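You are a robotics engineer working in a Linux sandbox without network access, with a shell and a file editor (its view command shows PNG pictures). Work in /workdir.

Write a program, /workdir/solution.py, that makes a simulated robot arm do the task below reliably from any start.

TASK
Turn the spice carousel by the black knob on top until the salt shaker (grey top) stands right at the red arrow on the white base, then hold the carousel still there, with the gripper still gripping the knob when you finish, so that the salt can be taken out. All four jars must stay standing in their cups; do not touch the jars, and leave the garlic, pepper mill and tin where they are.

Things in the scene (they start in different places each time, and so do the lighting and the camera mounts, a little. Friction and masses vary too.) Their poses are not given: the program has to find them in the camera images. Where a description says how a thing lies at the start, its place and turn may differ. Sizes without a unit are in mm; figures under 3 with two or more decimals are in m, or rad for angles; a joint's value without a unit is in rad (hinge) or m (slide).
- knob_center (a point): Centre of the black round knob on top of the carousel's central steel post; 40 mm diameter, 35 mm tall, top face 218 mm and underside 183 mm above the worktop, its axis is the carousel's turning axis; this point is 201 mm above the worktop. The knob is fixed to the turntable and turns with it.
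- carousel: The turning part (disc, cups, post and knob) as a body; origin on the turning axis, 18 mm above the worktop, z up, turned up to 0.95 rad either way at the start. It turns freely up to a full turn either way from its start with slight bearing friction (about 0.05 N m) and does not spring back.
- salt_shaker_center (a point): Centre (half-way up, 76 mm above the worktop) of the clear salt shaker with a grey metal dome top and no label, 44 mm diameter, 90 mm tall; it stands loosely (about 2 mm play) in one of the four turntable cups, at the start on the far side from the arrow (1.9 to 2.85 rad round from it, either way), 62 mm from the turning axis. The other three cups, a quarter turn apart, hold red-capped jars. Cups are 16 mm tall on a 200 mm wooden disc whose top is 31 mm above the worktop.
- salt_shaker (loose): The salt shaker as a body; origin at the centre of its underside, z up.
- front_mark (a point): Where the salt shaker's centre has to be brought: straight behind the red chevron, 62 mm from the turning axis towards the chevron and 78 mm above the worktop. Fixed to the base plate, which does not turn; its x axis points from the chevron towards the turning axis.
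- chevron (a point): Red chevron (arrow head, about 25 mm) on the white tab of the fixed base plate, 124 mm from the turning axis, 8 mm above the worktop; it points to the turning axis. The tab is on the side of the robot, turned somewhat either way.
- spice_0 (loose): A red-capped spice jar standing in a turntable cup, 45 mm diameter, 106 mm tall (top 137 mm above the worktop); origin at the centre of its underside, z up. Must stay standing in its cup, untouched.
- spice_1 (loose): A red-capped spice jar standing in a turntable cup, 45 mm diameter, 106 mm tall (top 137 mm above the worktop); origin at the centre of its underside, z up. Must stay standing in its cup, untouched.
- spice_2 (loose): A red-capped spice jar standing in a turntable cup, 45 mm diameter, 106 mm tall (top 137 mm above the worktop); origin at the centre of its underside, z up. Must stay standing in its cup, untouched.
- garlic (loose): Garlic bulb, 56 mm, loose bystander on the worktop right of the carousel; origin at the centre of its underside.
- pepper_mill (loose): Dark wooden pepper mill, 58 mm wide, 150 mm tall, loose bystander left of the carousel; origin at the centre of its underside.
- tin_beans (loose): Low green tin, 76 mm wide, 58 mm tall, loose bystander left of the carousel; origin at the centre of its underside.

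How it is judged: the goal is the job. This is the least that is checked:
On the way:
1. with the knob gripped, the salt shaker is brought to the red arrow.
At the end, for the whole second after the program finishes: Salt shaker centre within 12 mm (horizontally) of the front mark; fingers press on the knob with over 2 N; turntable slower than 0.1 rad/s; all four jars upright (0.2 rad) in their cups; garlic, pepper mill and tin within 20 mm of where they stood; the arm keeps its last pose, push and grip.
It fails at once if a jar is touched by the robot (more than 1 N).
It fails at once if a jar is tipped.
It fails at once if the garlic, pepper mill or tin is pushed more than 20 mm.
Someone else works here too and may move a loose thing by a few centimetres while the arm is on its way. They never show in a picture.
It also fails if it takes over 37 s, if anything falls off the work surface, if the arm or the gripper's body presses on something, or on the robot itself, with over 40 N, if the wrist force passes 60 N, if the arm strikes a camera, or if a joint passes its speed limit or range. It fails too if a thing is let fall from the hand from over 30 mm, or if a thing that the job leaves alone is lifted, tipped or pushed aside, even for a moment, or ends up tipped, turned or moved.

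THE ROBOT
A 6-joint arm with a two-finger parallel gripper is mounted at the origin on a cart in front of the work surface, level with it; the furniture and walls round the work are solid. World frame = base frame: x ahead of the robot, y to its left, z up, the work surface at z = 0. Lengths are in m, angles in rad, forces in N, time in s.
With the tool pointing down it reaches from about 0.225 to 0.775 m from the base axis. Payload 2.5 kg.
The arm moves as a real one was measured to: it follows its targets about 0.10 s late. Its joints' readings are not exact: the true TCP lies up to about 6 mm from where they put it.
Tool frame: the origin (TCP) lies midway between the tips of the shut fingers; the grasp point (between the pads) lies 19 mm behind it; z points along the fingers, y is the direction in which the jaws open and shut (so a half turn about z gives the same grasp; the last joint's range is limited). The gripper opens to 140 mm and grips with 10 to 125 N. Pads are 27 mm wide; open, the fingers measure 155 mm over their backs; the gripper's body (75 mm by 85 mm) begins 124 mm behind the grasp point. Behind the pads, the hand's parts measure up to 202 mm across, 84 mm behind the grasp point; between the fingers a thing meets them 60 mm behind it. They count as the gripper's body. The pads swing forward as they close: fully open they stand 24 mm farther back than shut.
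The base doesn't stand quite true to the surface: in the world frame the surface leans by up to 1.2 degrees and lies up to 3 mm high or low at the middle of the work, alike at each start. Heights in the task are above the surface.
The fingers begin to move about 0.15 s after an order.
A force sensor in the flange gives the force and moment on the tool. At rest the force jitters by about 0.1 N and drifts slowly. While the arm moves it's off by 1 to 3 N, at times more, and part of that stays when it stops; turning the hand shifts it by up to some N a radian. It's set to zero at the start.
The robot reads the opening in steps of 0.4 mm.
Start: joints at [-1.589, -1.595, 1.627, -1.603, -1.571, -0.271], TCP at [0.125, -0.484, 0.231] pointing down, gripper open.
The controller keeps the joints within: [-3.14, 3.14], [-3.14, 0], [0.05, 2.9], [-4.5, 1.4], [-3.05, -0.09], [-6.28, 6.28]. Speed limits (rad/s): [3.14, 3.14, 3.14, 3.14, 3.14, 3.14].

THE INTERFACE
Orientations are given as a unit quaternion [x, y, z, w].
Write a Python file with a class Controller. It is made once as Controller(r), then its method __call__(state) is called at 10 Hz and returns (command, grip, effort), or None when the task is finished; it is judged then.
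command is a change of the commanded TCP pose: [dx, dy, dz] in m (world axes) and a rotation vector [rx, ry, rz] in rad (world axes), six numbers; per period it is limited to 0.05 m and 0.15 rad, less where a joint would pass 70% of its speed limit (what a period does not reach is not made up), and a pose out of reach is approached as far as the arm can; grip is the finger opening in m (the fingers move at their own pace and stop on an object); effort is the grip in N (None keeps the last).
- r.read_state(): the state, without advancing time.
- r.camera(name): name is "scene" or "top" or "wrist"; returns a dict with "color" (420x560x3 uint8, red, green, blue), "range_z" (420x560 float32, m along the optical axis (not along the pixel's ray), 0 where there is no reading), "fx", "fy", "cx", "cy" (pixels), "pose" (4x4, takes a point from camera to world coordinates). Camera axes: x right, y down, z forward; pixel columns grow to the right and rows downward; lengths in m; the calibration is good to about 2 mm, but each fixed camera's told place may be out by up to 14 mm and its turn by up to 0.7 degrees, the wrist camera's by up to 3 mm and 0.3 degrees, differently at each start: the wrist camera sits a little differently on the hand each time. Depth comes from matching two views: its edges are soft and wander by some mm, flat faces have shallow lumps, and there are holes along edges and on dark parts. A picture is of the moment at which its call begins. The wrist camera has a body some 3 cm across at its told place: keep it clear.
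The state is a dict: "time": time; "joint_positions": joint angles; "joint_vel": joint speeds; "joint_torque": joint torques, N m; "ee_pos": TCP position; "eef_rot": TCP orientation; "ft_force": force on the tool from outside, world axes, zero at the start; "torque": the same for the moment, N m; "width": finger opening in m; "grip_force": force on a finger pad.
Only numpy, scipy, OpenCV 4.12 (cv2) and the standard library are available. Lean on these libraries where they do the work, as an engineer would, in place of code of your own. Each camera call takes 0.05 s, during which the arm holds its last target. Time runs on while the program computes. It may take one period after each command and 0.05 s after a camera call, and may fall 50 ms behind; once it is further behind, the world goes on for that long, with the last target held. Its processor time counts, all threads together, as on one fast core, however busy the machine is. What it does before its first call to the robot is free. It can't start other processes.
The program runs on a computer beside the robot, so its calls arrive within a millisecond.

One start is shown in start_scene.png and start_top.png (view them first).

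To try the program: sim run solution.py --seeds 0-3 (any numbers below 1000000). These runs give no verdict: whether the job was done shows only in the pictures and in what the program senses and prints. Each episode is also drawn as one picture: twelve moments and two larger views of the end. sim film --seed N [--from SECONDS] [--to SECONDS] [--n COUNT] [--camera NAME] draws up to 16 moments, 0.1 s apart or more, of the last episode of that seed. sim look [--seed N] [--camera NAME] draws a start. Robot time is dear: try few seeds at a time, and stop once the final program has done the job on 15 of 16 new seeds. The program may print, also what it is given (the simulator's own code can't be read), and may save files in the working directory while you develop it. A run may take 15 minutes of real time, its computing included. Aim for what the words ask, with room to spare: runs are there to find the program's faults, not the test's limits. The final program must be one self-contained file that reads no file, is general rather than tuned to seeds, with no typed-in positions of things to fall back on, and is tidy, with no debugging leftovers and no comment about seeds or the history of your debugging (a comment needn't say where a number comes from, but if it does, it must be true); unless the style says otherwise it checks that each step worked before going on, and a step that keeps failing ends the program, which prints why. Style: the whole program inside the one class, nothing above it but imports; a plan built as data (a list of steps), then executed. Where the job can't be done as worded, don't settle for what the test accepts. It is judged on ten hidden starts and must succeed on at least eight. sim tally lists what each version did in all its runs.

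View /workdir/start_scene.png

View /workdir/start_top.png

```bash
cd /workdir; ls -la; sim --help; sim run --help; sim look --help; sim film --help; nproc
```

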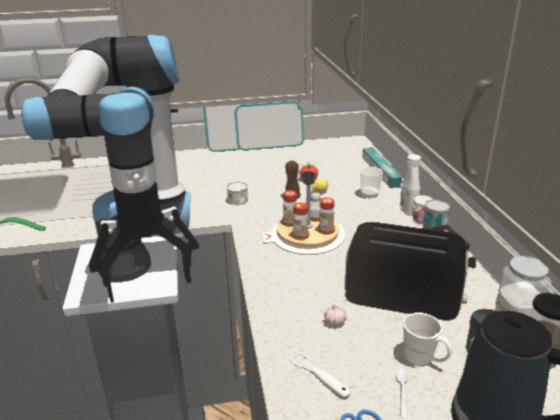

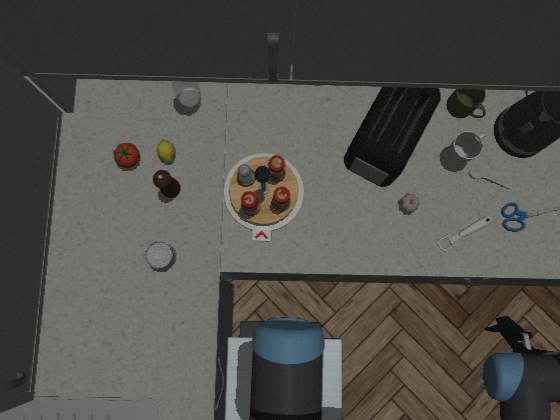

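```text
total 676
drwxr-xr-x  3 agent agent   4096 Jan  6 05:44 .
drwxr-xr-x 23 root  root    4096 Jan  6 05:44 ..
drwxr-xr-x  2 agent agent   4096 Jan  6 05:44 pics
-rw-r--r--  1 agent agent 317179 Jan  1  1970 start_scene.png
-rw-r--r--  1 agent agent 357347 Jan  1  1970 start_top.png
usage: sim [-h] {run,look,film,tally} ...

positional arguments:
  {run,look,film,tally}

options:
  -h, --help            show this help message and exit
usage: sim run [-h] [--seeds SEEDS] [--film] program

positional arguments:
  program

options:
  -h, --help     show this help message and exit
  --seeds SEEDS
  --film
usage: sim look [-h] [--seed SEED] [--camera CAMERA]

options:
  -h, --help       show this help message and exit
  --seed SEED
  --camera CAMERA
usage: sim film [-h] [--seed SEED] [--from START] [--to STOP] [--n N]
                [--camera CAMERA]

options:
  -h, --help       show this help message and exit
  --seed SEED
  --from START
  --to STOP
  --n N
  --camera CAMERA
4
```

```bash
cd /workdir; mkdir -p d; cat > cap.py <<'E'
import pickle, numpy as np, os, time
class Controller:
    def __init__(s,r): s.r=r
    def __call__(s,st):
        d={n:s.r.camera(n) for n in("scene","top","wrist")}; d['st']=st
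        f='d/cap_%d.pkl'%(abs(d['top']['pose'][0,3]*1e6))
        pickle.dump(d,open(f,'wb'))
        np.set_printoptions(precision=4,suppress=True)
        print(f,st)
        for n in("scene","top","wrist"): print(n,d[n]['pose'],[d[n][k] for k in('fx','fy','cx','cy')])
        return None
E
sim run cap.py --seeds 0-3; ls d pics
```

```text
seed 0: ran (1.45 s)
  peaks (forces smoothed over 0.04 s; joint_speed as a share of its limit): {'wrist_N': 0.02, 'joint_speed': 0.0}
  printed:
    d/cap_253396.pkl {'time': 0.0, 'joint_positions': array([-1.5893, -1.5945,  1.6272, -1.6035, -1.5708, -0.2713]), 'joint_vel': array([ 0.0013, -0.0009, -0.0029, -0.0005, -0.0022, -0.0004]), 'joint_torque': array([  0.1572, -23.1811, -23.6808,  -2.6569,  -0.0266,   0.0129]), 'ee_pos': array([ 0.1251, -0.4841,  0.2312]), 'eef_rot': array([ 0.7906, -0.6123, -0.    , -0.    ]), 'ft_force': array([0., 0., 0.]), 'torque': array([-0.0001, -0.0009,  0.0006]), 'grip_force': 0.0, 'width': 0.13986}
    scene [[ 0.9827 -0.109   0.1496  0.2371]
     [-0.1838 -0.4769  0.8595 -1.3282]
     [-0.0224 -0.8722 -0.4887  0.9145]
     [ 0.      0.      0.      1.    ]] [528.398040885823, 528.398040885823, 278.7728508453514, 206.45617456306087]
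    top [[-0.0032 -0.9823  0.1874  0.2534]
     [-0.9998 -0.0004 -0.0192  0.0699]
     [ 0.0189 -0.1874 -0.9821  1.4291]
     [ 0.      0.      0.      1.    ]] [502.2388840450926, 502.2388840450926, 281.23539148273244, 215.51831875813866]
    wrist [[-0.9682 -0.2433 -0.0588  0.1334]
     [-0.2503  0.9412  0.2271 -0.5637]
     [ 0.0001  0.2346 -0.9721  0.4549]
     [ 0.      0.      0.      1.    ]] [430.7739771865694, 430.7739771865694, 274.8369960811378, 203.1072672404197]
seed 1: ran (1.45 s)
  peaks (forces smoothed over 0.04 s; joint_speed as a share of its limit): {'wrist_N': 0.02, 'joint_speed': 0.0}
  printed:
    d/cap_243347.pkl {'time': 0.0, 'joint_positions': array([-1.5893, -1.5945,  1.6272, -1.6035, -1.5708, -0.2713]), 'joint_vel': array([-0.0005,  0.0004, -0.0025,  0.0004,  0.0028,  0.0019]), 'joint_torque': array([  0.1642, -23.2236, -23.6647,  -2.652 ,   0.0092,   0.0301]), 'ee_pos': array([ 0.1251, -0.4841,  0.2312]), 'eef_rot': array([ 0.7906, -0.6123,  0.    ,  0.    ]), 'ft_force': array([0., 0., 0.]), 'torque': array([0.0107, 0.0071, 0.004 ]), 'grip_force': 0.0, 'width': 0.13986}
    scene [[ 0.9838 -0.0807  0.1601  0.2568]
     [-0.1791 -0.4858  0.8555 -1.3075]
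     [ 0.0088 -0.8704 -0.4923  0.9093]
     [ 0.      0.      0.      1.    ]] [528.398040885823, 528.398040885823, 278.7728508453514, 206.45617456306087]
    top [[-0.0188 -0.9863  0.1639  0.2433]
     [-0.9997  0.016  -0.0184  0.062 ]
     [ 0.0155 -0.1642 -0.9863  1.4184]
     [ 0.      0.      0.      1.    ]] [502.2388840450926, 502.2388840450926, 281.23539148273244, 215.51831875813866]
    wrist [[-0.9682 -0.2433 -0.0588  0.1334]
     [-0.2503  0.9412  0.2271 -0.5637]
     [ 0.0001  0.2346 -0.9721  0.4549]
     [ 0.      0.      0.      1.    ]] [430.7739771865694, 430.7739771865694, 274.8369960811378, 203.1072672404197]
seed 2: ran (1.45 s)
  peaks (forces smoothed over 0.04 s; joint_speed as a share of its limit): {'wrist_N': 0.02, 'joint_speed': 0.0}
  printed:
    d/cap_236391.pkl {'time': 0.0, 'joint_positions': array([-1.5893, -1.5945,  1.6272, -1.6035, -1.5708, -0.2713]), 'joint_vel': array([-0.0008, -0.0013,  0.0014,  0.0015,  0.0015, -0.0023]), 'joint_torque': array([  0.1573, -23.2521, -23.682 ,  -2.6575,  -0.0236,  -0.0234]), 'ee_pos': array([ 0.1251, -0.4841,  0.2312]), 'eef_rot': array([ 0.7906, -0.6123, -0.    ,  0.    ]), 'ft_force': array([0., 0., 0.]), 'torque': array([-0.0002,  0.0016,  0.0012]), 'grip_force': 0.0, 'width': 0.13986}
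    scene [[ 0.9853 -0.0719  0.1549  0.2299]
     [-0.1701 -0.4891  0.8554 -1.322 ]
     [ 0.0142 -0.8692 -0.4942  0.915 ]
     [ 0.      0.      0.      1.    ]] [528.398040885823, 528.398040885823, 278.7728508453514, 206.45617456306087]
    top [[-0.0302 -0.9819  0.1867  0.2364]
     [-0.9995  0.0284 -0.0124  0.0513]
     [ 0.0069 -0.187  -0.9823  1.4563]
     [ 0.      0.      0.      1.    ]] [502.2388840450926, 502.2388840450926, 281.23539148273244, 215.51831875813866]
    wrist [[-0.9682 -0.2433 -0.0588  0.1334]
     [-0.2503  0.9412  0.2271 -0.5637]
     [ 0.0001  0.2346 -0.9721  0.4549]
     [ 0.      0.      0.      1.    ]] [430.7739771865694, 430.7739771865694, 274.8369960811378, 203.1072672404197]
seed 3: ran (1.45 s)
  peaks (forces smoothed over 0.04 s; joint_speed as a share of its limit): {'wrist_N': 0.02, 'joint_speed': 0.0}
  printed:
    d/cap_250753.pkl {'time': 0.0, 'joint_positions': array([-1.5893, -1.5945,  1.6272, -1.6035, -1.5708, -0.2713]), 'joint_vel': array([-0.0012,  0.0012,  0.    ,  0.002 , -0.0006, -0.0017]), 'joint_torque': array([  0.1302, -23.3001, -23.6893,  -2.6212,  -0.0083,  -0.0047]), 'ee_pos': array([ 0.1251, -0.4841,  0.2312]), 'eef_rot': array([ 0.7906, -0.6123,  0.    , -0.    ]), 'ft_force': array([0., 0., 0.]), 'torque': array([-0.0084,  0.0013,  0.0064]), 'grip_force': 0.0, 'width': 0.13986}
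    scene [[ 0.988  -0.046   0.1473  0.242 ]
     [-0.1506 -0.4963  0.855  -1.3084]
     [ 0.0337 -0.8669 -0.4973  0.9197]
     [ 0.      0.      0.      1.    ]] [528.398040885823, 528.398040885823, 278.7728508453514, 206.45617456306087]
    top [[-0.0121 -0.9852  0.1707  0.2508]
     [-0.9998  0.009  -0.0186  0.0513]
     [ 0.0168 -0.1709 -0.9851  1.4496]
     [ 0.      0.      0.      1.    ]] [502.2388840450926, 502.2388840450926, 281.23539148273244, 215.51831875813866]
    wrist [[-0.9682 -0.2433 -0.0588  0.1334]
     [-0.2503  0.9412  0.2271 -0.5637]
     [ 0.0001  0.2346 -0.9721  0.4549]
     [ 0.      0.      0.      1.    ]] [430.7739771865694, 430.7739771865694, 274.8369960811378, 203.1072672404197]
4 run
d:
cap_236391.pkl
cap_243347.pkl
cap_250753.pkl
cap_253396.pkl

pics:
```

```bash
cd /workdir; cat > v.py <<'E'
import pickle,glob,numpy as np,cv2
def cloud(c):
    z=c['range_z'];v,u=np.indices(z.shape)
    p=np.stack([(u-c['cx'])/c['fx']*z,(v-c['cy'])/c['fy']*z,z],-1)
    return p@c['pose'][:3,:3].T+c['pose'][:3,3]
if __name__=='__main__':
  rows=[]
  for f in sorted(glob.glob('d/cap*')):
    d=pickle.load(open(f,'rb'));c=d['top'];P=cloud(c)
    h=cv2.applyColorMap(np.clip((P[...,2]+.02)/.28*255,0,255).astype('u1'),cv2.COLORMAP_JET);h[c['range_z']==0]=0
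    rows.append(np.vstack([cv2.resize(a[110:270,190:350],None,fx=2.7,fy=2.7,interpolation=0) for a in(c['color'][...,::-1],h)]))
  cv2.imwrite('a.png',np.hstack(rows))
  # height map
  H=np.full((400,400),-1.)
  for n in('top','scene'):
    P=cloud(d[n])[d[n]['range_z']>0]
    i=((1.2-P[:,0])/.005).astype(int);j=((1-P[:,1])/.005).astype(int);m=(i>=0)&(i<400)&(j>=0)&(j<400)
    np.maximum.at(H,(i[m],j[m]),P[m,2])
    for lo in np.arange(.2,1.1,.05):
        Q=P[(P[:,2]>lo)&(P[:,2]<lo+.05)&(P[:,0]>.3)&(abs(P[:,1])<.4)]
        if len(Q):print(n,round(lo,2),np.percentile(Q[:,0],[0,1,50]).round(3))
  h=cv2.applyColorMap(np.clip(H/.6*255,0,255).astype('u1'),cv2.COLORMAP_JET);h[H<-.1]=0
  cv2.imwrite('b.png',cv2.resize(h,None,fx=2,fy=2,interpolation=0))
E
python3 v.py
```

View /workdir/a.png

View /workdir/b.png

```text
top 0.2 [0.538 0.539 0.561]
top 0.25 [0.775 0.775 0.786]
top 0.3 [0.752 0.752 0.764]
top 0.35 [0.731 0.731 0.737]
top 0.4 [0.706 0.706 0.713]
top 0.45 [0.688 0.69  0.697]
top 0.5 [0.668 0.686 0.694]
top 0.55 [0.661 0.675 0.693]
top 0.6 [0.663 0.672 0.694]
top 0.65 [0.674 0.683 0.694]
top 0.7 [0.684 0.687 0.694]
top 0.75 [0.685 0.688 0.693]
scene 0.2 [0.527 0.531 0.726]
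scene 0.25 [0.889 0.89  0.895]
scene 0.3 [0.839 0.839 0.842]
scene 0.35 [0.785 0.786 0.795]
scene 0.4 [0.737 0.737 0.75 ]
scene 0.45 [0.686 0.687 0.694]
scene 0.5 [0.675 0.679 0.686]
scene 0.55 [0.669 0.675 0.685]
scene 0.6 [0.667 0.673 0.686]
scene 0.65 [0.674 0.678 0.685]
scene 0.7 [0.678 0.679 0.684]
scene 0.75 [0.681 0.681 0.686]
```

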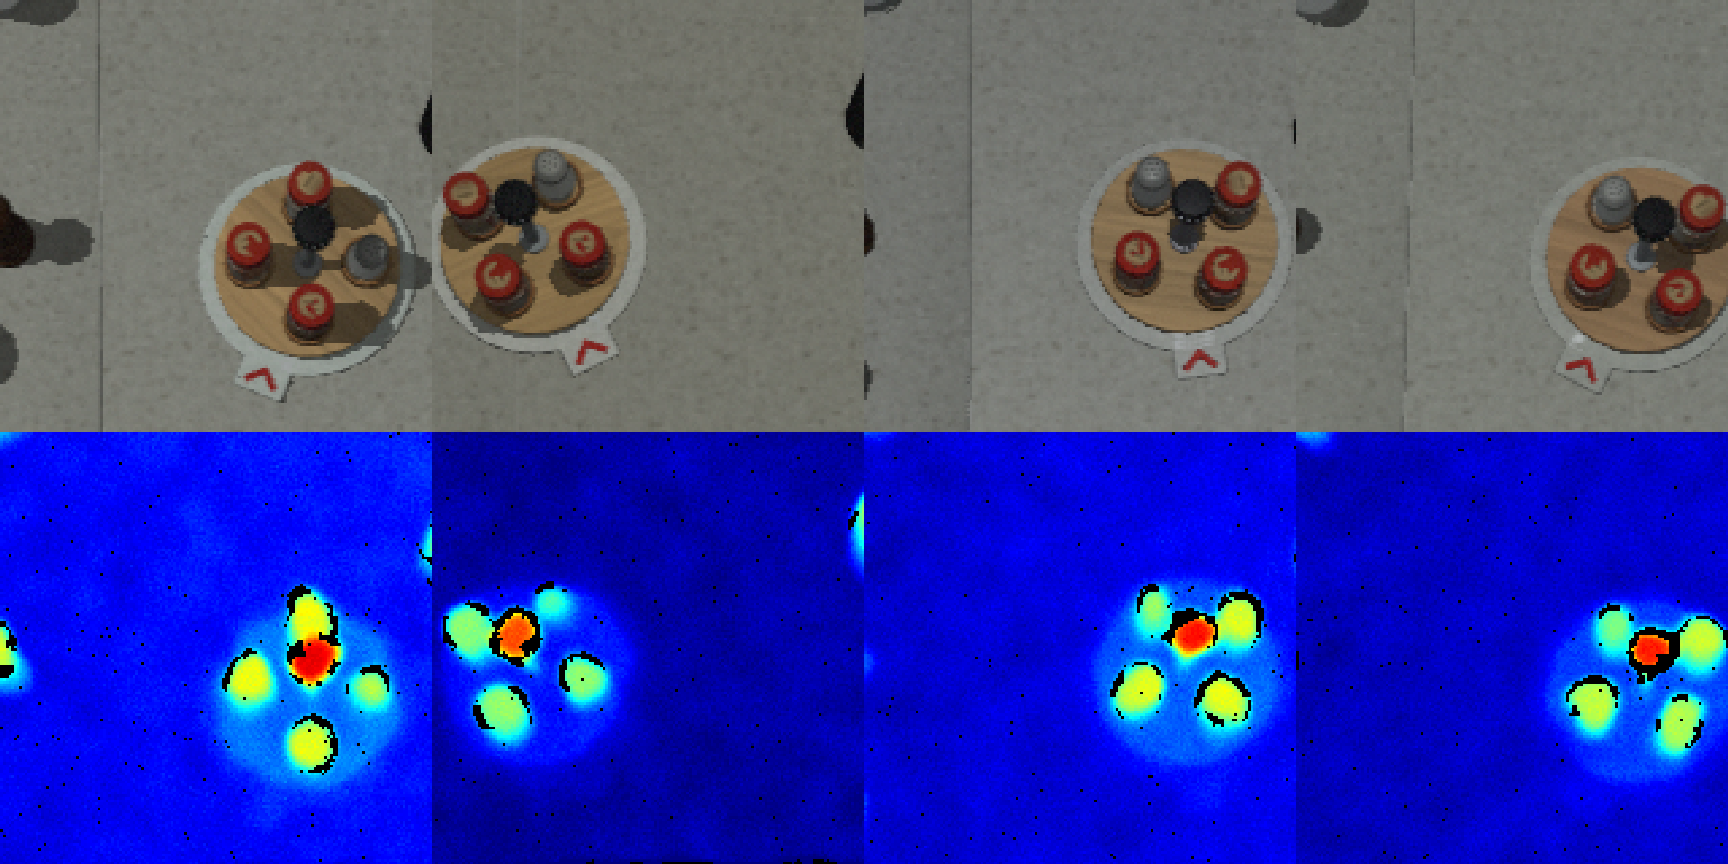

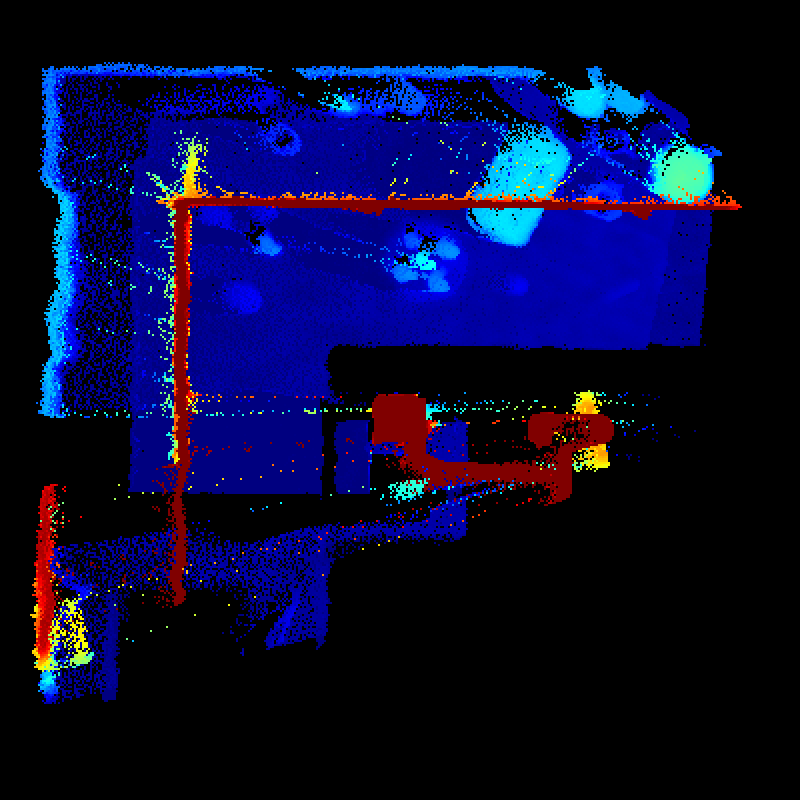

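```bash
cd /workdir; cat > cap2.py <<'E'
import pickle, numpy as np, cv2, itertools
from scipy.spatial.transform import Rotation as R
class Controller:
    def __init__(s,r): s.r=r; s.g=s.run(); s.w=.14
    def __call__(s,st):
        s.st=st; c=next(s.g,None)
        return None if c is None else (c,s.w,20)
    def blobs(s,c,z):
        h=cv2.cvtColor(c['color'],cv2.COLOR_RGB2HSV)
        m=(((h[...,0]<8)|(h[...,0]>170))&(h[...,1]>130)&(h[...,2]>45)).astype('u1')
        o=[]
        for k in cv2.findContours(m,cv2.RETR_EXTERNAL,1)[0]:
            if len(k)<10: continue
            (u,v),r=cv2.minEnclosingCircle(k)
            d=c['pose'][:3,:3]@[(u-c['cx'])/c['fx'],(v-c['cy'])/c['fy'],1];t=c['pose'][:3,3]
            o.append((t+d*(z-t[2])/d[2])[:2])
        return o
    def go(s,p,yaw,T):
        n=int(T*10);u=np.linspace(0,1,n+1);u=np.diff(u*u*(3-2*u))
        dp=np.array(p)-s.p;dy=yaw-s.yaw;s.p=np.array(p);s.yaw=yaw
        for k in u: yield np.r_[dp*k,0,0,dy*k]
        for k in range(5): yield np.zeros(6)
        s.D.append(dict(st=s.st,**{n:s.r.camera(n) for n in("wrist","scene","top")}))
        print(s.st['time'],s.st['ee_pos']-s.p,s.st['ft_force'],s.st['joint_positions'])
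    def run(s):
        np.set_printoptions(precision=4,suppress=True)
        s.D=[];s.p=s.st['ee_pos'];s.yaw=-1.318
        c=s.r.camera('top');N=np.linalg.norm
        a,m,b=min(itertools.permutations(s.blobs(c,.135),3),key=lambda t:abs(N(t[0]-t[2])-.124)+abs(N(t[0]-t[1])-.0877)+abs(N(t[2]-t[1])-.0877))
        o=(a+b)/2;ch=min([q for q in s.blobs(c,.008) if q[0]<o[0]-.07],key=lambda q:abs(N(q-o)-.124))
        ang=lambda v:np.arctan2(v[1],v[0])
        dl=(ang(ch-o)-ang(o-m)+np.pi)%(2*np.pi)-np.pi
        ye=ang(ch-o)%(2*np.pi)-(2*np.pi if dl<0 else 0)
        print(o,ch,dl,ye)
        yield from s.go([*o,.28],ye,5.5)
        yield from s.go([*o,.235],ye-dl,3.5)
        yield from s.go([*o,.19],ye,3.5)
        s.w=.09
        yield from s.go([*o,.19],ye,.5)
        pickle.dump(s.D,open('d/w_%d.pkl'%(abs(c['pose'][0,3]*1e6)),'wb'))
E
sim run cap2.py --seeds 0-2; cat > v2.py <<'E'
from v import *
rows=[]
for f in sorted(glob.glob('d/w_*')):
    D=pickle.load(open(f,'rb'))
    rows.append(np.hstack([d['wrist']['color'][...,::-1] for d in D]))
hs=[]
for d in D:
    c=d['wrist'];P=cloud(c);h=cv2.applyColorMap(np.clip((P[...,2]+.02)/.28*255,0,255).astype('u1'),cv2.COLORMAP_JET);h[c['range_z']==0]=0;hs.append(h)
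cv2.imwrite('a.png',np.vstack(rows+[np.hstack(hs)]))
E
python3 v2.py
```

View /workdir/a.png

```text
seed 0: ran (16.95 s)
  peaks (forces smoothed over 0.04 s; joint_speed as a share of its limit): {'wrist_N': 0.33, 'joint_speed': 0.29}
  printed:
    [ 0.5489 -0.0568] [0.4318 0.0032] 2.167547668680289 2.6679416180152176
    6.05 [ 0. -0.  0.] [  3.2031 -15.5852  -0.005 ] [-0.3484 -1.4644  1.3666 -1.473  -1.5708 -3.0163]
    10.2 [ 0. -0.  0.] [-10.2319  -9.3259   0.6186] [-0.3484 -1.4687  1.4863 -1.5884 -1.5708 -0.8488]
    14.35 [-0.  0. -0.] [  3.3038 -14.9295   0.7912] [-0.3484 -1.4607  1.5927 -1.7027 -1.5708 -3.0163]
    15.5 [ 0. -0.  0.] [  3.4594 -15.       0.5669] [-0.3484 -1.4607  1.5927 -1.7027 -1.5708 -3.0163]
seed 1: ran (16.95 s)
  peaks (forces smoothed over 0.04 s; joint_speed as a share of its limit): {'wrist_N': 0.32, 'joint_speed': 0.31}
  printed:
    [0.5242 0.1875] [0.4078 0.1308] -2.2768744711763227 -2.6884967617782953
    6.05 [-0.  0. -0.] [-7.7026  0.2423 -0.0609] [ 0.1003 -1.4522  1.3529 -1.4715 -1.5708  2.7888]
    10.2 [-0.  0. -0.] [2.1727 4.4844 0.709 ] [ 0.1004 -1.4566  1.4729 -1.587  -1.5708  0.512 ]
    14.35 [-0.  0. -0.] [-7.2068  0.5608  0.2193] [ 0.1003 -1.4488  1.5793 -1.7012 -1.5708  2.7888]
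    15.5 [ 0. -0.  0.] [-7.2569  0.5126  0.0785] [ 0.1003 -1.4489  1.5793 -1.7012 -1.5708  2.7888]
seed 2: ran (16.95 s)
  peaks (forces smoothed over 0.04 s; joint_speed as a share of its limit): {'wrist_N': 0.32, 'joint_speed': 0.32}
  printed:
    [ 0.5282 -0.0286] [0.4067 0.0224] -1.9573901957343498 -3.539154441762626
    6.05 [-0. -0.  0.] [-4.3061 -0.4777  0.1805] [-0.3102 -1.5204  1.4274 -1.4778 -1.5708  3.2289]
    10.2 [-0. -0.  0.] [-0.4117 -0.5789  0.601 ] [-0.3102 -1.5242  1.5463 -1.5929 -1.5708  1.2715]
    14.35 [-0. -0.  0.] [-3.6279 -0.1335  0.3103] [-0.3102 -1.5157  1.6526 -1.7076 -1.5708  3.2289]
    15.5 [-0. -0. -0.] [-3.6083  0.091   0.3211] [-0.3102 -1.5157  1.6526 -1.7077 -1.5708  3.2289]
seed 0 drawn, picture: /workdir/pics/film_7_0.png
seed 1 drawn, picture: /workdir/pics/film_7_1.png
seed 2 drawn, picture: /workdir/pics/film_7_2.png
3 run
```

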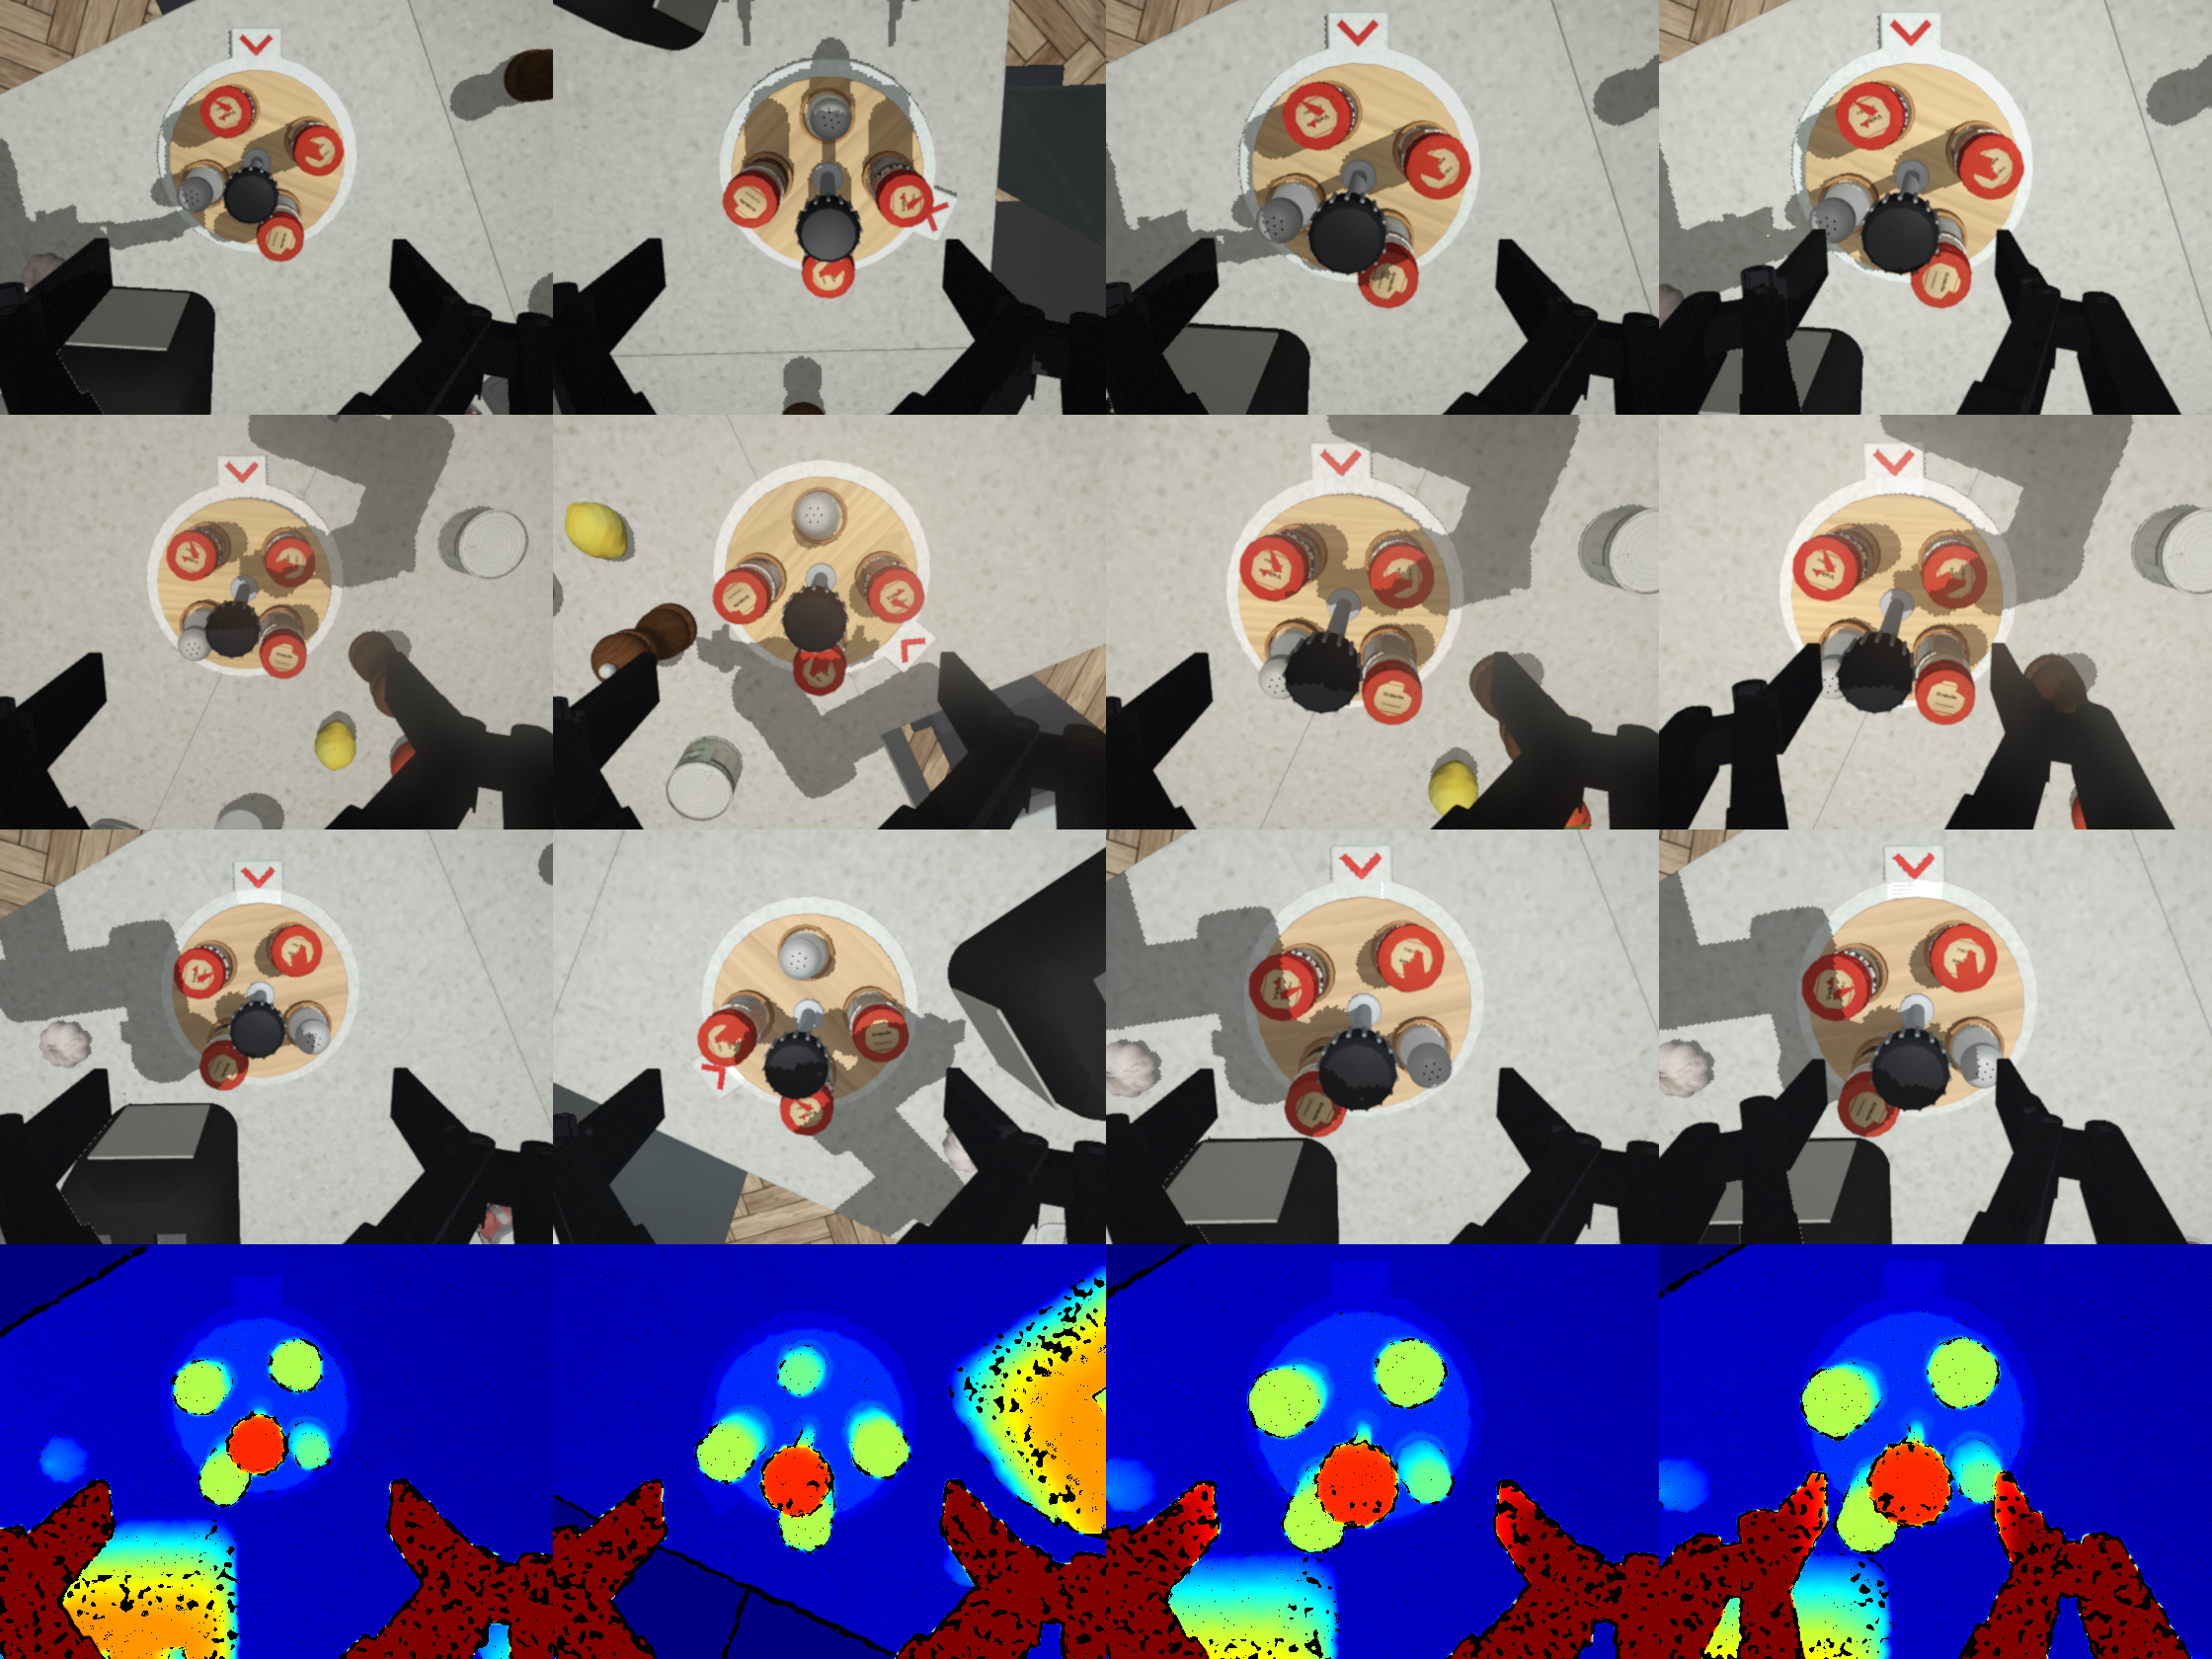

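```bash
cd /workdir; cat > solution.py <<'E'
import itertools
from types import SimpleNamespace

import cv2
import numpy as np
from scipy.optimize import least_squares
from scipy.spatial.transform import Rotation


class Controller:
    """Turns the spice carousel by its knob until the salt stands at the arrow.

    The wrist camera sits on the tool's +x side, and "yaw" is the bearing of that side.
    The open hand sights the arrow, winds back until the camera is over the salt, grips
    and turns forward again, so that the camera ends with both salt and arrow in view.

    Each step of the plan checks its own result and raises StepFailed if it is wrong.
    Steps that take time are generators yielding one command per control period.
    """

    class StepFailed(Exception):
        """A step did not reach its result; it may be tried again."""

    class Abort(Exception):
        """It is not safe to go on."""

    # Carousel geometry (m): heights above the worktop, radii from the turning axis.
    KNOB_HEIGHT = 0.201
    KNOB_DIAMETER = 0.040
    CAP_HEIGHT = 0.137
    ARROW_HEIGHT = 0.008
    CUP_RADIUS = 0.062
    ARROW_RADIUS = 0.124

    # Hand and motion (m, rad, N, s).
    PERIOD = 0.1
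    OPEN_WIDTH = 0.140
    GRIP_EFFORT = 25.0
    GRIP_DEPTH = 0.020  # TCP below the knob's centre
    HOVER_HEIGHT = 0.280
    TRAVEL_SPEED = 0.16  # mean speeds over a move
    DESCENT_SPEED = 0.07
    FREE_TURN_RATE = 0.85
    KNOB_TURN_RATE = 0.55
    COMPLIANCE = 2e-5  # m per N and period
    FORCE_DEADBAND = 3.0
    FORCE_LIMIT = 35.0
    SALT_TOLERANCE = 0.003  # along the circle of cups
    TIME_LIMIT = 35.5

    def __init__(self, r):
        self.robot = r
        self.state = r.read_state()

        # Commanded pose and opening; tilt takes the vertical to the hand's axis.
        self.pos = np.array(self.state["ee_pos"], float)
        self.yaw = self.measured_yaw()
        self.tilt = np.zeros(3)
        self.opening = self.OPEN_WIDTH

        # Estimates, filled in and refined by the steps.
        self.knob = None
        self.lean = np.zeros(3)  # rotation vector from the vertical to the turning axis
        self.arrow_yaw = None
        self.salt_yaw = None  # yaw at which the camera is over the salt
        self.arrow_sighting = None
        self.camera_offset = 0j
        self.free_forces = []
        self.force_zero = None

        self.execution = self.execute(self.build_plan())

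    def __call__(self, state):
        self.state = state
        command = next(self.execution, None)
        return None if command is None else (command, self.opening, self.GRIP_EFFORT)

    # ------------------------------------------------------------------ plan

    def build_plan(self):
        """The steps as (name, action, tries)."""
        return [
            ("find the carousel", self.find_carousel, 5),
            ("move above it", self.move_above, 2),
            ("sight the knob", self.sight_knob, 4),
            ("lower the open hand round the knob", self.surround_knob, 2),
            ("sight the arrow", self.sight_arrow, 4),
            ("wind back to the salt", self.wind_back, 2),
            ("sight the salt", self.sight_salt, 4),
            ("centre on the knob", self.surround_knob, 2),
            ("grip the knob", self.grip_knob, 2),
            ("turn the salt to the arrow", self.turn_salt, 4),
            ("hold still", self.hold_still, 3),
        ]

    def execute(self, plan):
        for name, action, tries in plan:
            try:
                yield from self.run_step(name, action, tries)
            except self.Abort as reason:
                print(f"Stopped at '{name}': {reason}")
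                return
        print("Done: the salt stands at the arrow and the knob is held.")

    def run_step(self, name, action, tries):
        for attempt in range(1, tries + 1):
            try:
                yield from action() or ()
                return
            except self.StepFailed as reason:
                if attempt == tries:
                    raise self.Abort(f"{reason} (tried {tries} times)")
                print(f"Trying '{name}' again: {reason}")
                yield from self.wait(0.1)

    def require(self, condition, reason):
        if not condition:
            raise self.StepFailed(reason)

    # ----------------------------------------------------------------- steps

    def find_carousel(self):
        """Rough layout from the top camera: the salt is opposite the middle red cap."""
        view = self.look("top")
        caps = self.red_spots(view, self.CAP_HEIGHT)
        self.require(len(caps) >= 3, "fewer than three red caps seen")
        sides = self.CUP_RADIUS * np.sqrt([2, 2, 4])

        def misfit(triple):
            edges = np.array(triple) - np.roll(triple, -1, axis=0)
            return np.linalg.norm(np.linalg.norm(edges, axis=1) - sides)

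        first, middle, last = triple = min(itertools.permutations(caps, 3), key=misfit)
        self.require(misfit(triple) < 0.025, "the red caps do not match the cups")
        centre = (first + last) / 2
        self.knob = centre + (self.KNOB_HEIGHT - self.CAP_HEIGHT) * view.normal
        arrow = self.bearing(self.find_arrow(view, self.knob) - self.knob, view)
        turn = self.wrap(arrow - self.bearing(centre - middle, view))
        # Of the two equivalent yaws, take the one that winds back towards the
        # middle of the last joint's range.
        self.arrow_yaw = arrow % np.copysign(2 * np.pi, turn)
        self.salt_yaw = self.arrow_yaw - turn

    def move_above(self):
        above = np.r_[self.knob[:2], self.HOVER_HEIGHT]
        yield from self.move(above, self.arrow_yaw, self.TRAVEL_SPEED)

    def sight_knob(self):
        view = self.look("wrist")
        self.knob, self.lean = self.find_knob(view), view.lean

    def surround_knob(self):
        axis = Rotation.from_rotvec(self.lean).apply([0, 0, 1])
        yield from self.move(self.knob - self.GRIP_DEPTH * axis, self.yaw, self.DESCENT_SPEED)

    def sight_arrow(self):
        view = self.look("wrist")
        knob = self.find_knob(view)
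        self.arrow_yaw = self.nearest_yaw(self.find_arrow(view, knob) - knob, view)
        self.arrow_sighting = (self.yaw, knob, view.lean)

    def wind_back(self):
        yield from self.move(self.pos, self.salt_yaw, self.DESCENT_SPEED)

    def sight_salt(self):
        """Finds the salt, and the turning axis free of the camera's mounting error.

        That error turns with the hand, so two sightings at different yaws separate it.
        """
        view = self.look("wrist")
        knob = self.find_knob(view)
        self.salt_yaw = self.nearest_yaw(self.find_salt(view, knob) - knob, view)
        yaws, knobs, leans = zip(self.arrow_sighting, (self.yaw, knob, view.lean))
        knob, offset = self.split_by_yaw(yaws, knobs)
        self.require(abs(offset) < 0.010, "the two sightings of the knob disagree")
        self.knob, self.camera_offset = knob, offset
        self.lean, _ = self.split_by_yaw(yaws, leans)

    def grip_knob(self):
        if self.force_zero is None:
            self.zero_force()
        self.opening = 0.0
        for _ in range(10):
            yield from self.wait(0.3)
            if self.holds_knob():
                break
        yield from self.wait(0.5)
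        if not self.holds_knob():
            width = self.state["width"]
            self.opening = self.OPEN_WIDTH
            yield from self.wait(1.0)
            raise self.StepFailed(f"no grip on the knob at {width * 1000:.0f} mm opening")

    def turn_salt(self):
        start, turn = self.yaw, self.arrow_yaw - self.salt_yaw
        for share in self.profile(abs(turn) / self.KNOB_TURN_RATE):
            yield self.command(self.pos, start + share * turn, self.tilt)
        self.salt_yaw += turn
        yield from self.wait(0.5)
        self.check_salt()

    def hold_still(self):
        before = self.salt_yaw
        yield from self.wait(0.8)
        self.check_salt()
        self.require(abs(self.salt_yaw - before) < 0.03, "the carousel is still moving")
        self.require(self.holds_knob(), "the grip on the knob is lost")

    def check_salt(self):
        view = self.look("wrist")
        knob = self.knob + self.turned(self.camera_offset, self.yaw)
        arrow, salt = self.find_arrow(view, knob), self.find_salt(view, knob)
        self.arrow_yaw = self.nearest_yaw(arrow - knob, view)
        self.salt_yaw = self.nearest_yaw(salt - knob, view)
        miss = abs(self.arrow_yaw - self.salt_yaw) * self.CUP_RADIUS
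        self.require(miss < self.SALT_TOLERANCE, f"the salt is {miss * 1000:.1f} mm off the mark")

    def holds_knob(self):
        return (abs(self.state["width"] - self.KNOB_DIAMETER) < 0.008
                and self.state["grip_force"] > 0.3 * self.GRIP_EFFORT)

    # ------------------------------------------------------------ perception

    def look(self, camera):
        """A picture with its world points, the worktop's plane and the heights above it."""
        shot = self.robot.camera(camera)
        depth, origin = shot["range_z"], shot["pose"][:3, 3]
        lens = [[shot["fx"], 0, shot["cx"]], [0, shot["fy"], shot["cy"]], [0, 0, 1]]
        to_ray = shot["pose"][:3, :3] @ np.linalg.inv(lens)
        rows, columns = np.indices(depth.shape, dtype=np.float32)
        points = cv2.transform(cv2.merge([columns * depth, rows * depth, depth]),
                               np.c_[to_ray, origin])
        points[depth <= 0] = np.nan
        normal, level = self.fit_worktop(points)
        hue, saturation, value = cv2.split(cv2.cvtColor(shot["color"], cv2.COLOR_RGB2HSV))
        return SimpleNamespace(
            origin=origin, to_ray=to_ray, points=points, normal=normal, level=level,
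            lean=np.cross([0, 0, 1], normal), heights=points @ normal - level,
            red=((hue < 8) | (hue > 170)) & (saturation > 85) & (value > 40))

    def fit_worktop(self, points):
        """The worktop's unit normal and its distance from the origin along it."""
        sample = points[::8, ::8].reshape(-1, 3).astype(float)
        sample = sample[np.abs(sample[:, 2]) < 0.045]
        self.require(len(sample) > 200, "the worktop is not in view")
        design, z = np.c_[sample[:, :2], np.ones(len(sample))], sample[:, 2]
        a, b, c = least_squares(lambda p: design @ p - z, [0, 0, np.median(z)],
                                loss="cauchy", f_scale=0.002, x_scale="jac", max_nfev=40).x
        length = np.linalg.norm([a, b, 1])
        return np.array([-a, -b, 1]) / length, c / length

    @staticmethod
    def spots(view, mask, height, min_area):
        """Centres of the mask's patches of over min_area m^2, cast on the plane at a height."""
        mask = cv2.morphologyEx(mask.astype(np.uint8), cv2.MORPH_CLOSE, np.ones((5, 5), np.uint8))
        centres = []
        for contour in cv2.findContours(mask, cv2.RETR_EXTERNAL, cv2.CHAIN_APPROX_SIMPLE)[0]:
            hull = cv2.convexHull(contour)[:, 0]
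            rays = np.c_[hull, np.ones(len(hull))] @ view.to_ray.T
            drop = view.level + height - view.origin @ view.normal
            outline = view.origin + rays * (drop / (rays @ view.normal))[:, None]
            moments = cv2.moments(outline[:, None, :2].astype(np.float32))
            if moments["m00"] > min_area:
                xy = np.array([moments["m10"], moments["m01"]]) / moments["m00"]
                z = (view.level + height - xy @ view.normal[:2]) / view.normal[2]
                centres.append(np.r_[xy, z])
        return centres

    def red_spots(self, view, height):
        """Red patches at about a height; pixels without depth are kept."""
        elsewhere = np.abs(view.heights - height) > 0.05
        return self.spots(view, view.red & ~elsewhere, height, 1e-4)

    def spot_at_radius(self, view, spots, knob, radius, tolerance, name):
        """The spot that best matches a known distance from the turning axis."""
        misfits = [abs(np.linalg.norm(np.cross(spot - knob, view.normal)) - radius)
                   for spot in spots]
        self.require(min(misfits, default=np.inf) < tolerance, f"the {name} is not seen")
        return spots[np.argmin(misfits)]

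    def find_arrow(self, view, knob):
        spots = self.red_spots(view, self.ARROW_HEIGHT)
        robot_side = [spot for spot in spots if (spot - knob)[:2] @ knob[:2] < 0]
        return self.spot_at_radius(view, robot_side, knob, self.ARROW_RADIUS, 0.02, "arrow")

    def find_knob(self, view):
        near = np.linalg.norm(view.points[..., :2] - self.knob[:2], axis=2) < 0.06
        mask = near & (np.abs(view.heights - self.KNOB_HEIGHT) < 0.03)
        spots = self.spots(view, mask, self.KNOB_HEIGHT, 1e-3)
        return self.spot_at_radius(view, spots, self.knob, 0.0, 0.045, "knob")

    def find_salt(self, view, knob):
        """The top of the jar below the wrist camera, which must not be red."""
        cup = knob + self.turned(self.CUP_RADIUS, self.yaw)
        near = np.linalg.norm(view.points[..., :2] - cup[:2], axis=2) < 0.037
        top = near & (view.heights > 0.100) & (view.heights < 0.145)
        count, labels, stats, _ = cv2.connectedComponentsWithStats(top.astype(np.uint8))
        self.require(count > 1, "no jar is below the camera")
        top = labels == 1 + np.argmax(stats[1:, cv2.CC_STAT_AREA])
        self.require(top.sum() > 500 and view.red[top].mean() < 0.1,
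                     "the salt's grey top is not seen")
        return view.points[top].mean(axis=0, dtype=float)

    # ------------------------------------------------------ motion and force

    def move(self, pos, yaw, speed):
        """Moves the free hand in a straight line and aligns it with the turning axis."""
        start, goal = np.r_[self.pos, self.yaw, self.tilt], np.r_[pos, yaw, self.lean]
        duration = max(np.linalg.norm(pos - self.pos) / speed,
                       abs(yaw - self.yaw) / self.FREE_TURN_RATE)
        for share in self.profile(duration):
            pose = start + share * (goal - start)
            yield self.command(pose[:3], pose[3], pose[4:])
        yield from self.wait(0.4)
        lag = self.wrap(self.measured_yaw() - yaw)
        if np.linalg.norm(self.state["ee_pos"] - pos) > 0.002 or abs(lag) > 0.02:
            self.pos, self.yaw = np.array(self.state["ee_pos"], float), yaw + lag
            raise self.StepFailed("the hand did not reach its goal")

    def wait(self, duration):
        for _ in range(round(duration / self.PERIOD)):
            yield self.command(self.pos, self.yaw, self.tilt)

    def profile(self, duration):
        """Share of a move done after each period, starting and stopping smoothly."""
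        periods = max(6, int(np.ceil(duration / self.PERIOD)))
        t = np.arange(1, periods + 1) / periods
        return t * t * (3 - 2 * t)

    def command(self, pos, yaw, tilt):
        """The change that leads to a pose. On the knob, the hand gives way to force."""
        if self.state["time"] > self.TIME_LIMIT:
            raise self.Abort("out of time")
        if self.force_zero is None:
            force = np.array(self.state["ft_force"], float)
            self.free_forces.append((self.measured_yaw(), force))
        else:
            force = self.contact_force()
            excess = force - np.clip(force, -self.FORCE_DEADBAND, self.FORCE_DEADBAND)
            pos = pos + self.COMPLIANCE * excess
        if np.linalg.norm(force) > self.FORCE_LIMIT:
            raise self.Abort(f"{np.linalg.norm(force):.0f} N on the wrist")
        turn = self.orientation(yaw, tilt) * self.orientation(self.yaw, self.tilt).inv()
        change = np.r_[pos - self.pos, turn.as_rotvec()]
        self.pos, self.yaw, self.tilt = pos, yaw, tilt
        return change

    def zero_force(self):
        """Zeroes the sensor here, with the drift over yaw that it showed in free air."""
        _, turning = self.split_by_yaw(*zip(*self.free_forces))
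        fixed = self.state["ft_force"] - self.turned(turning, self.measured_yaw())
        self.force_zero = (fixed, turning)

    def contact_force(self):
        fixed, turning = self.force_zero
        return self.state["ft_force"] - fixed - self.turned(turning, self.measured_yaw())

    # -------------------------------------------------------------- geometry

    def measured_yaw(self):
        x, y, _ = Rotation.from_quat(self.state["eef_rot"]).apply([1, 0, 0])
        return np.arctan2(y, x)

    def nearest_yaw(self, direction, view):
        """A direction's bearing, within half a turn of the hand's yaw."""
        return self.yaw + self.wrap(self.bearing(direction, view) - self.yaw)

    @staticmethod
    def bearing(direction, view):
        """A direction's angle about the worktop's normal."""
        x, y, _ = Rotation.from_rotvec(-view.lean).apply(direction)
        return np.arctan2(y, x)

    @staticmethod
    def orientation(yaw, tilt):
        return Rotation.from_rotvec(tilt) * Rotation.from_euler("xz", [np.pi, yaw])

    @staticmethod
    def split_by_yaw(yaws, vectors):
        """Fits vectors as a fixed part plus a level part (x + iy) that turns with the hand."""
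        x, y, z = np.transpose(vectors)
        design = np.c_[np.ones(len(yaws)), np.exp(1j * np.array(yaws))]
        fixed, turning = np.linalg.lstsq(design, x + 1j * y, rcond=None)[0]
        return np.array([fixed.real, fixed.imag, z.mean()]), turning

    @staticmethod
    def turned(offset, yaw):
        """The world vector of a level offset (x + iy) that turns with the hand."""
        offset = offset * np.exp(1j * yaw)
        return np.array([offset.real, offset.imag, 0.0])

    @staticmethod
    def wrap(angle):
        return (angle + np.pi) % (2 * np.pi) - np.pi
E
cat > off.py <<'E'
import pickle,glob,time,numpy as np
from solution import Controller
np.set_printoptions(precision=4,suppress=True)
class R:
    def read_state(s): return s.d['st']
    def camera(s,n): return s.d[n]
for f in sorted(glob.glob('d/cap*')):
    r=R();r.d=pickle.load(open(f,'rb'));c=Controller(r);t=time.process_time();c.find_carousel()
    print(f,c.knob,c.arrow_yaw,c.salt_yaw,time.process_time()-t)
    v=c.look('top');print(' top',v.lean,v.level,len(c.red_spots(v,.137)),[np.linalg.norm(np.cross(s-c.knob,v.normal)).round(3) for s in c.red_spots(v,.008)])
    try:D=pickle.load(open(f.replace('cap','w'),'rb'))
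    except: continue
    for i,d in enumerate(D[:3]):
        r.d=d;c.state=d['st'];c.yaw=c.measured_yaw();t=time.process_time();v=c.look('wrist');k=c.knob=c.find_knob(v)
        p=c.find_salt(v,k) if i==1 else c.find_arrow(v,k)
        print('  ',v.lean,k,p,c.bearing(p-k,v).round(3),np.linalg.norm(np.cross(p-k,v.normal)).round(4),round(time.process_time()-t,3),len(c.red_spots(v,.008)))
E
python3 off.py
```

```text
d/cap_236391.pkl [ 0.523  -0.0272  0.2174] -3.5601804381431537 -1.5863833631779771 0.02239246100000014
 top [-0.0134 -0.0102  0.    ] 0.01068392271657006 3 [np.float64(0.127), np.float64(0.032), np.float64(0.085), np.float64(0.11), np.float64(0.531)]
   [-0.009  -0.0009  0.    ] [ 0.5188 -0.0285  0.197 ] [0.3974 0.0203 0.0035] 2.747 0.1317 0.021 2
   [-0.0106  0.003   0.    ] [ 0.5142 -0.0248  0.197 ] [ 0.5117 -0.0912  0.1118] -1.605 0.0655 0.024 2
   [-0.0093 -0.0008  0.    ] [ 0.5188 -0.0293  0.1969] [0.3969 0.0198 0.0034] 2.746 0.1323 0.017 1
d/cap_243347.pkl [0.5249 0.1877 0.1893] -2.6943760715644878 -0.43045819777895256 0.010763343000000036
 top [-0.0076 -0.0035  0.    ] -0.012173214154884855 3 [np.float64(0.126), np.float64(0.072), np.float64(0.043), np.float64(0.109), np.float64(0.336)]
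   [-0.0144 -0.      0.    ] [0.5378 0.1743 0.1951] [0.4202 0.1131 0.0029] -2.681 0.1314 0.017 2
   [-0.0125  0.0034  0.    ] [0.5336 0.1774 0.1949] [0.5934 0.153  0.1084] -0.37 0.0644 0.023 1
   [-0.0146  0.0001  0.    ] [0.5378 0.1738 0.1948] [0.42   0.1125 0.0027] -2.681 0.1315 0.017 2
d/cap_250753.pkl [ 0.5423 -0.0475  0.2097] 3.2670529271321476 0.5958202796625178 0.011547055000000084
 top [-0.0261 -0.0021  0.    ] 0.006259893088135743 3 [np.float64(0.126), np.float64(0.06), np.float64(0.101), np.float64(0.532)]
d/cap_253396.pkl [ 0.547  -0.0555  0.2019] 2.646943395351824 0.4961962606559349 0.012474544000000032
 top [-0.0165 -0.004   0.    ] -0.00229696451821022 3 [np.float64(0.127), np.float64(0.073), np.float64(0.048), np.float64(0.55)]
   [-0.0154  0.0006  0.    ] [ 0.5448 -0.054   0.1975] [0.4264 0.0025 0.0037] 2.676 0.1325 0.021 4
   [-0.0084  0.0033  0.    ] [ 0.5387 -0.055   0.1976] [ 0.5933 -0.0235  0.1115] 0.53 0.0637 0.022 1
   [-0.0155  0.0006  0.    ] [ 0.5449 -0.0539  0.1977] [0.4264 0.0024 0.0039] 2.677 0.1324 0.02 1
```

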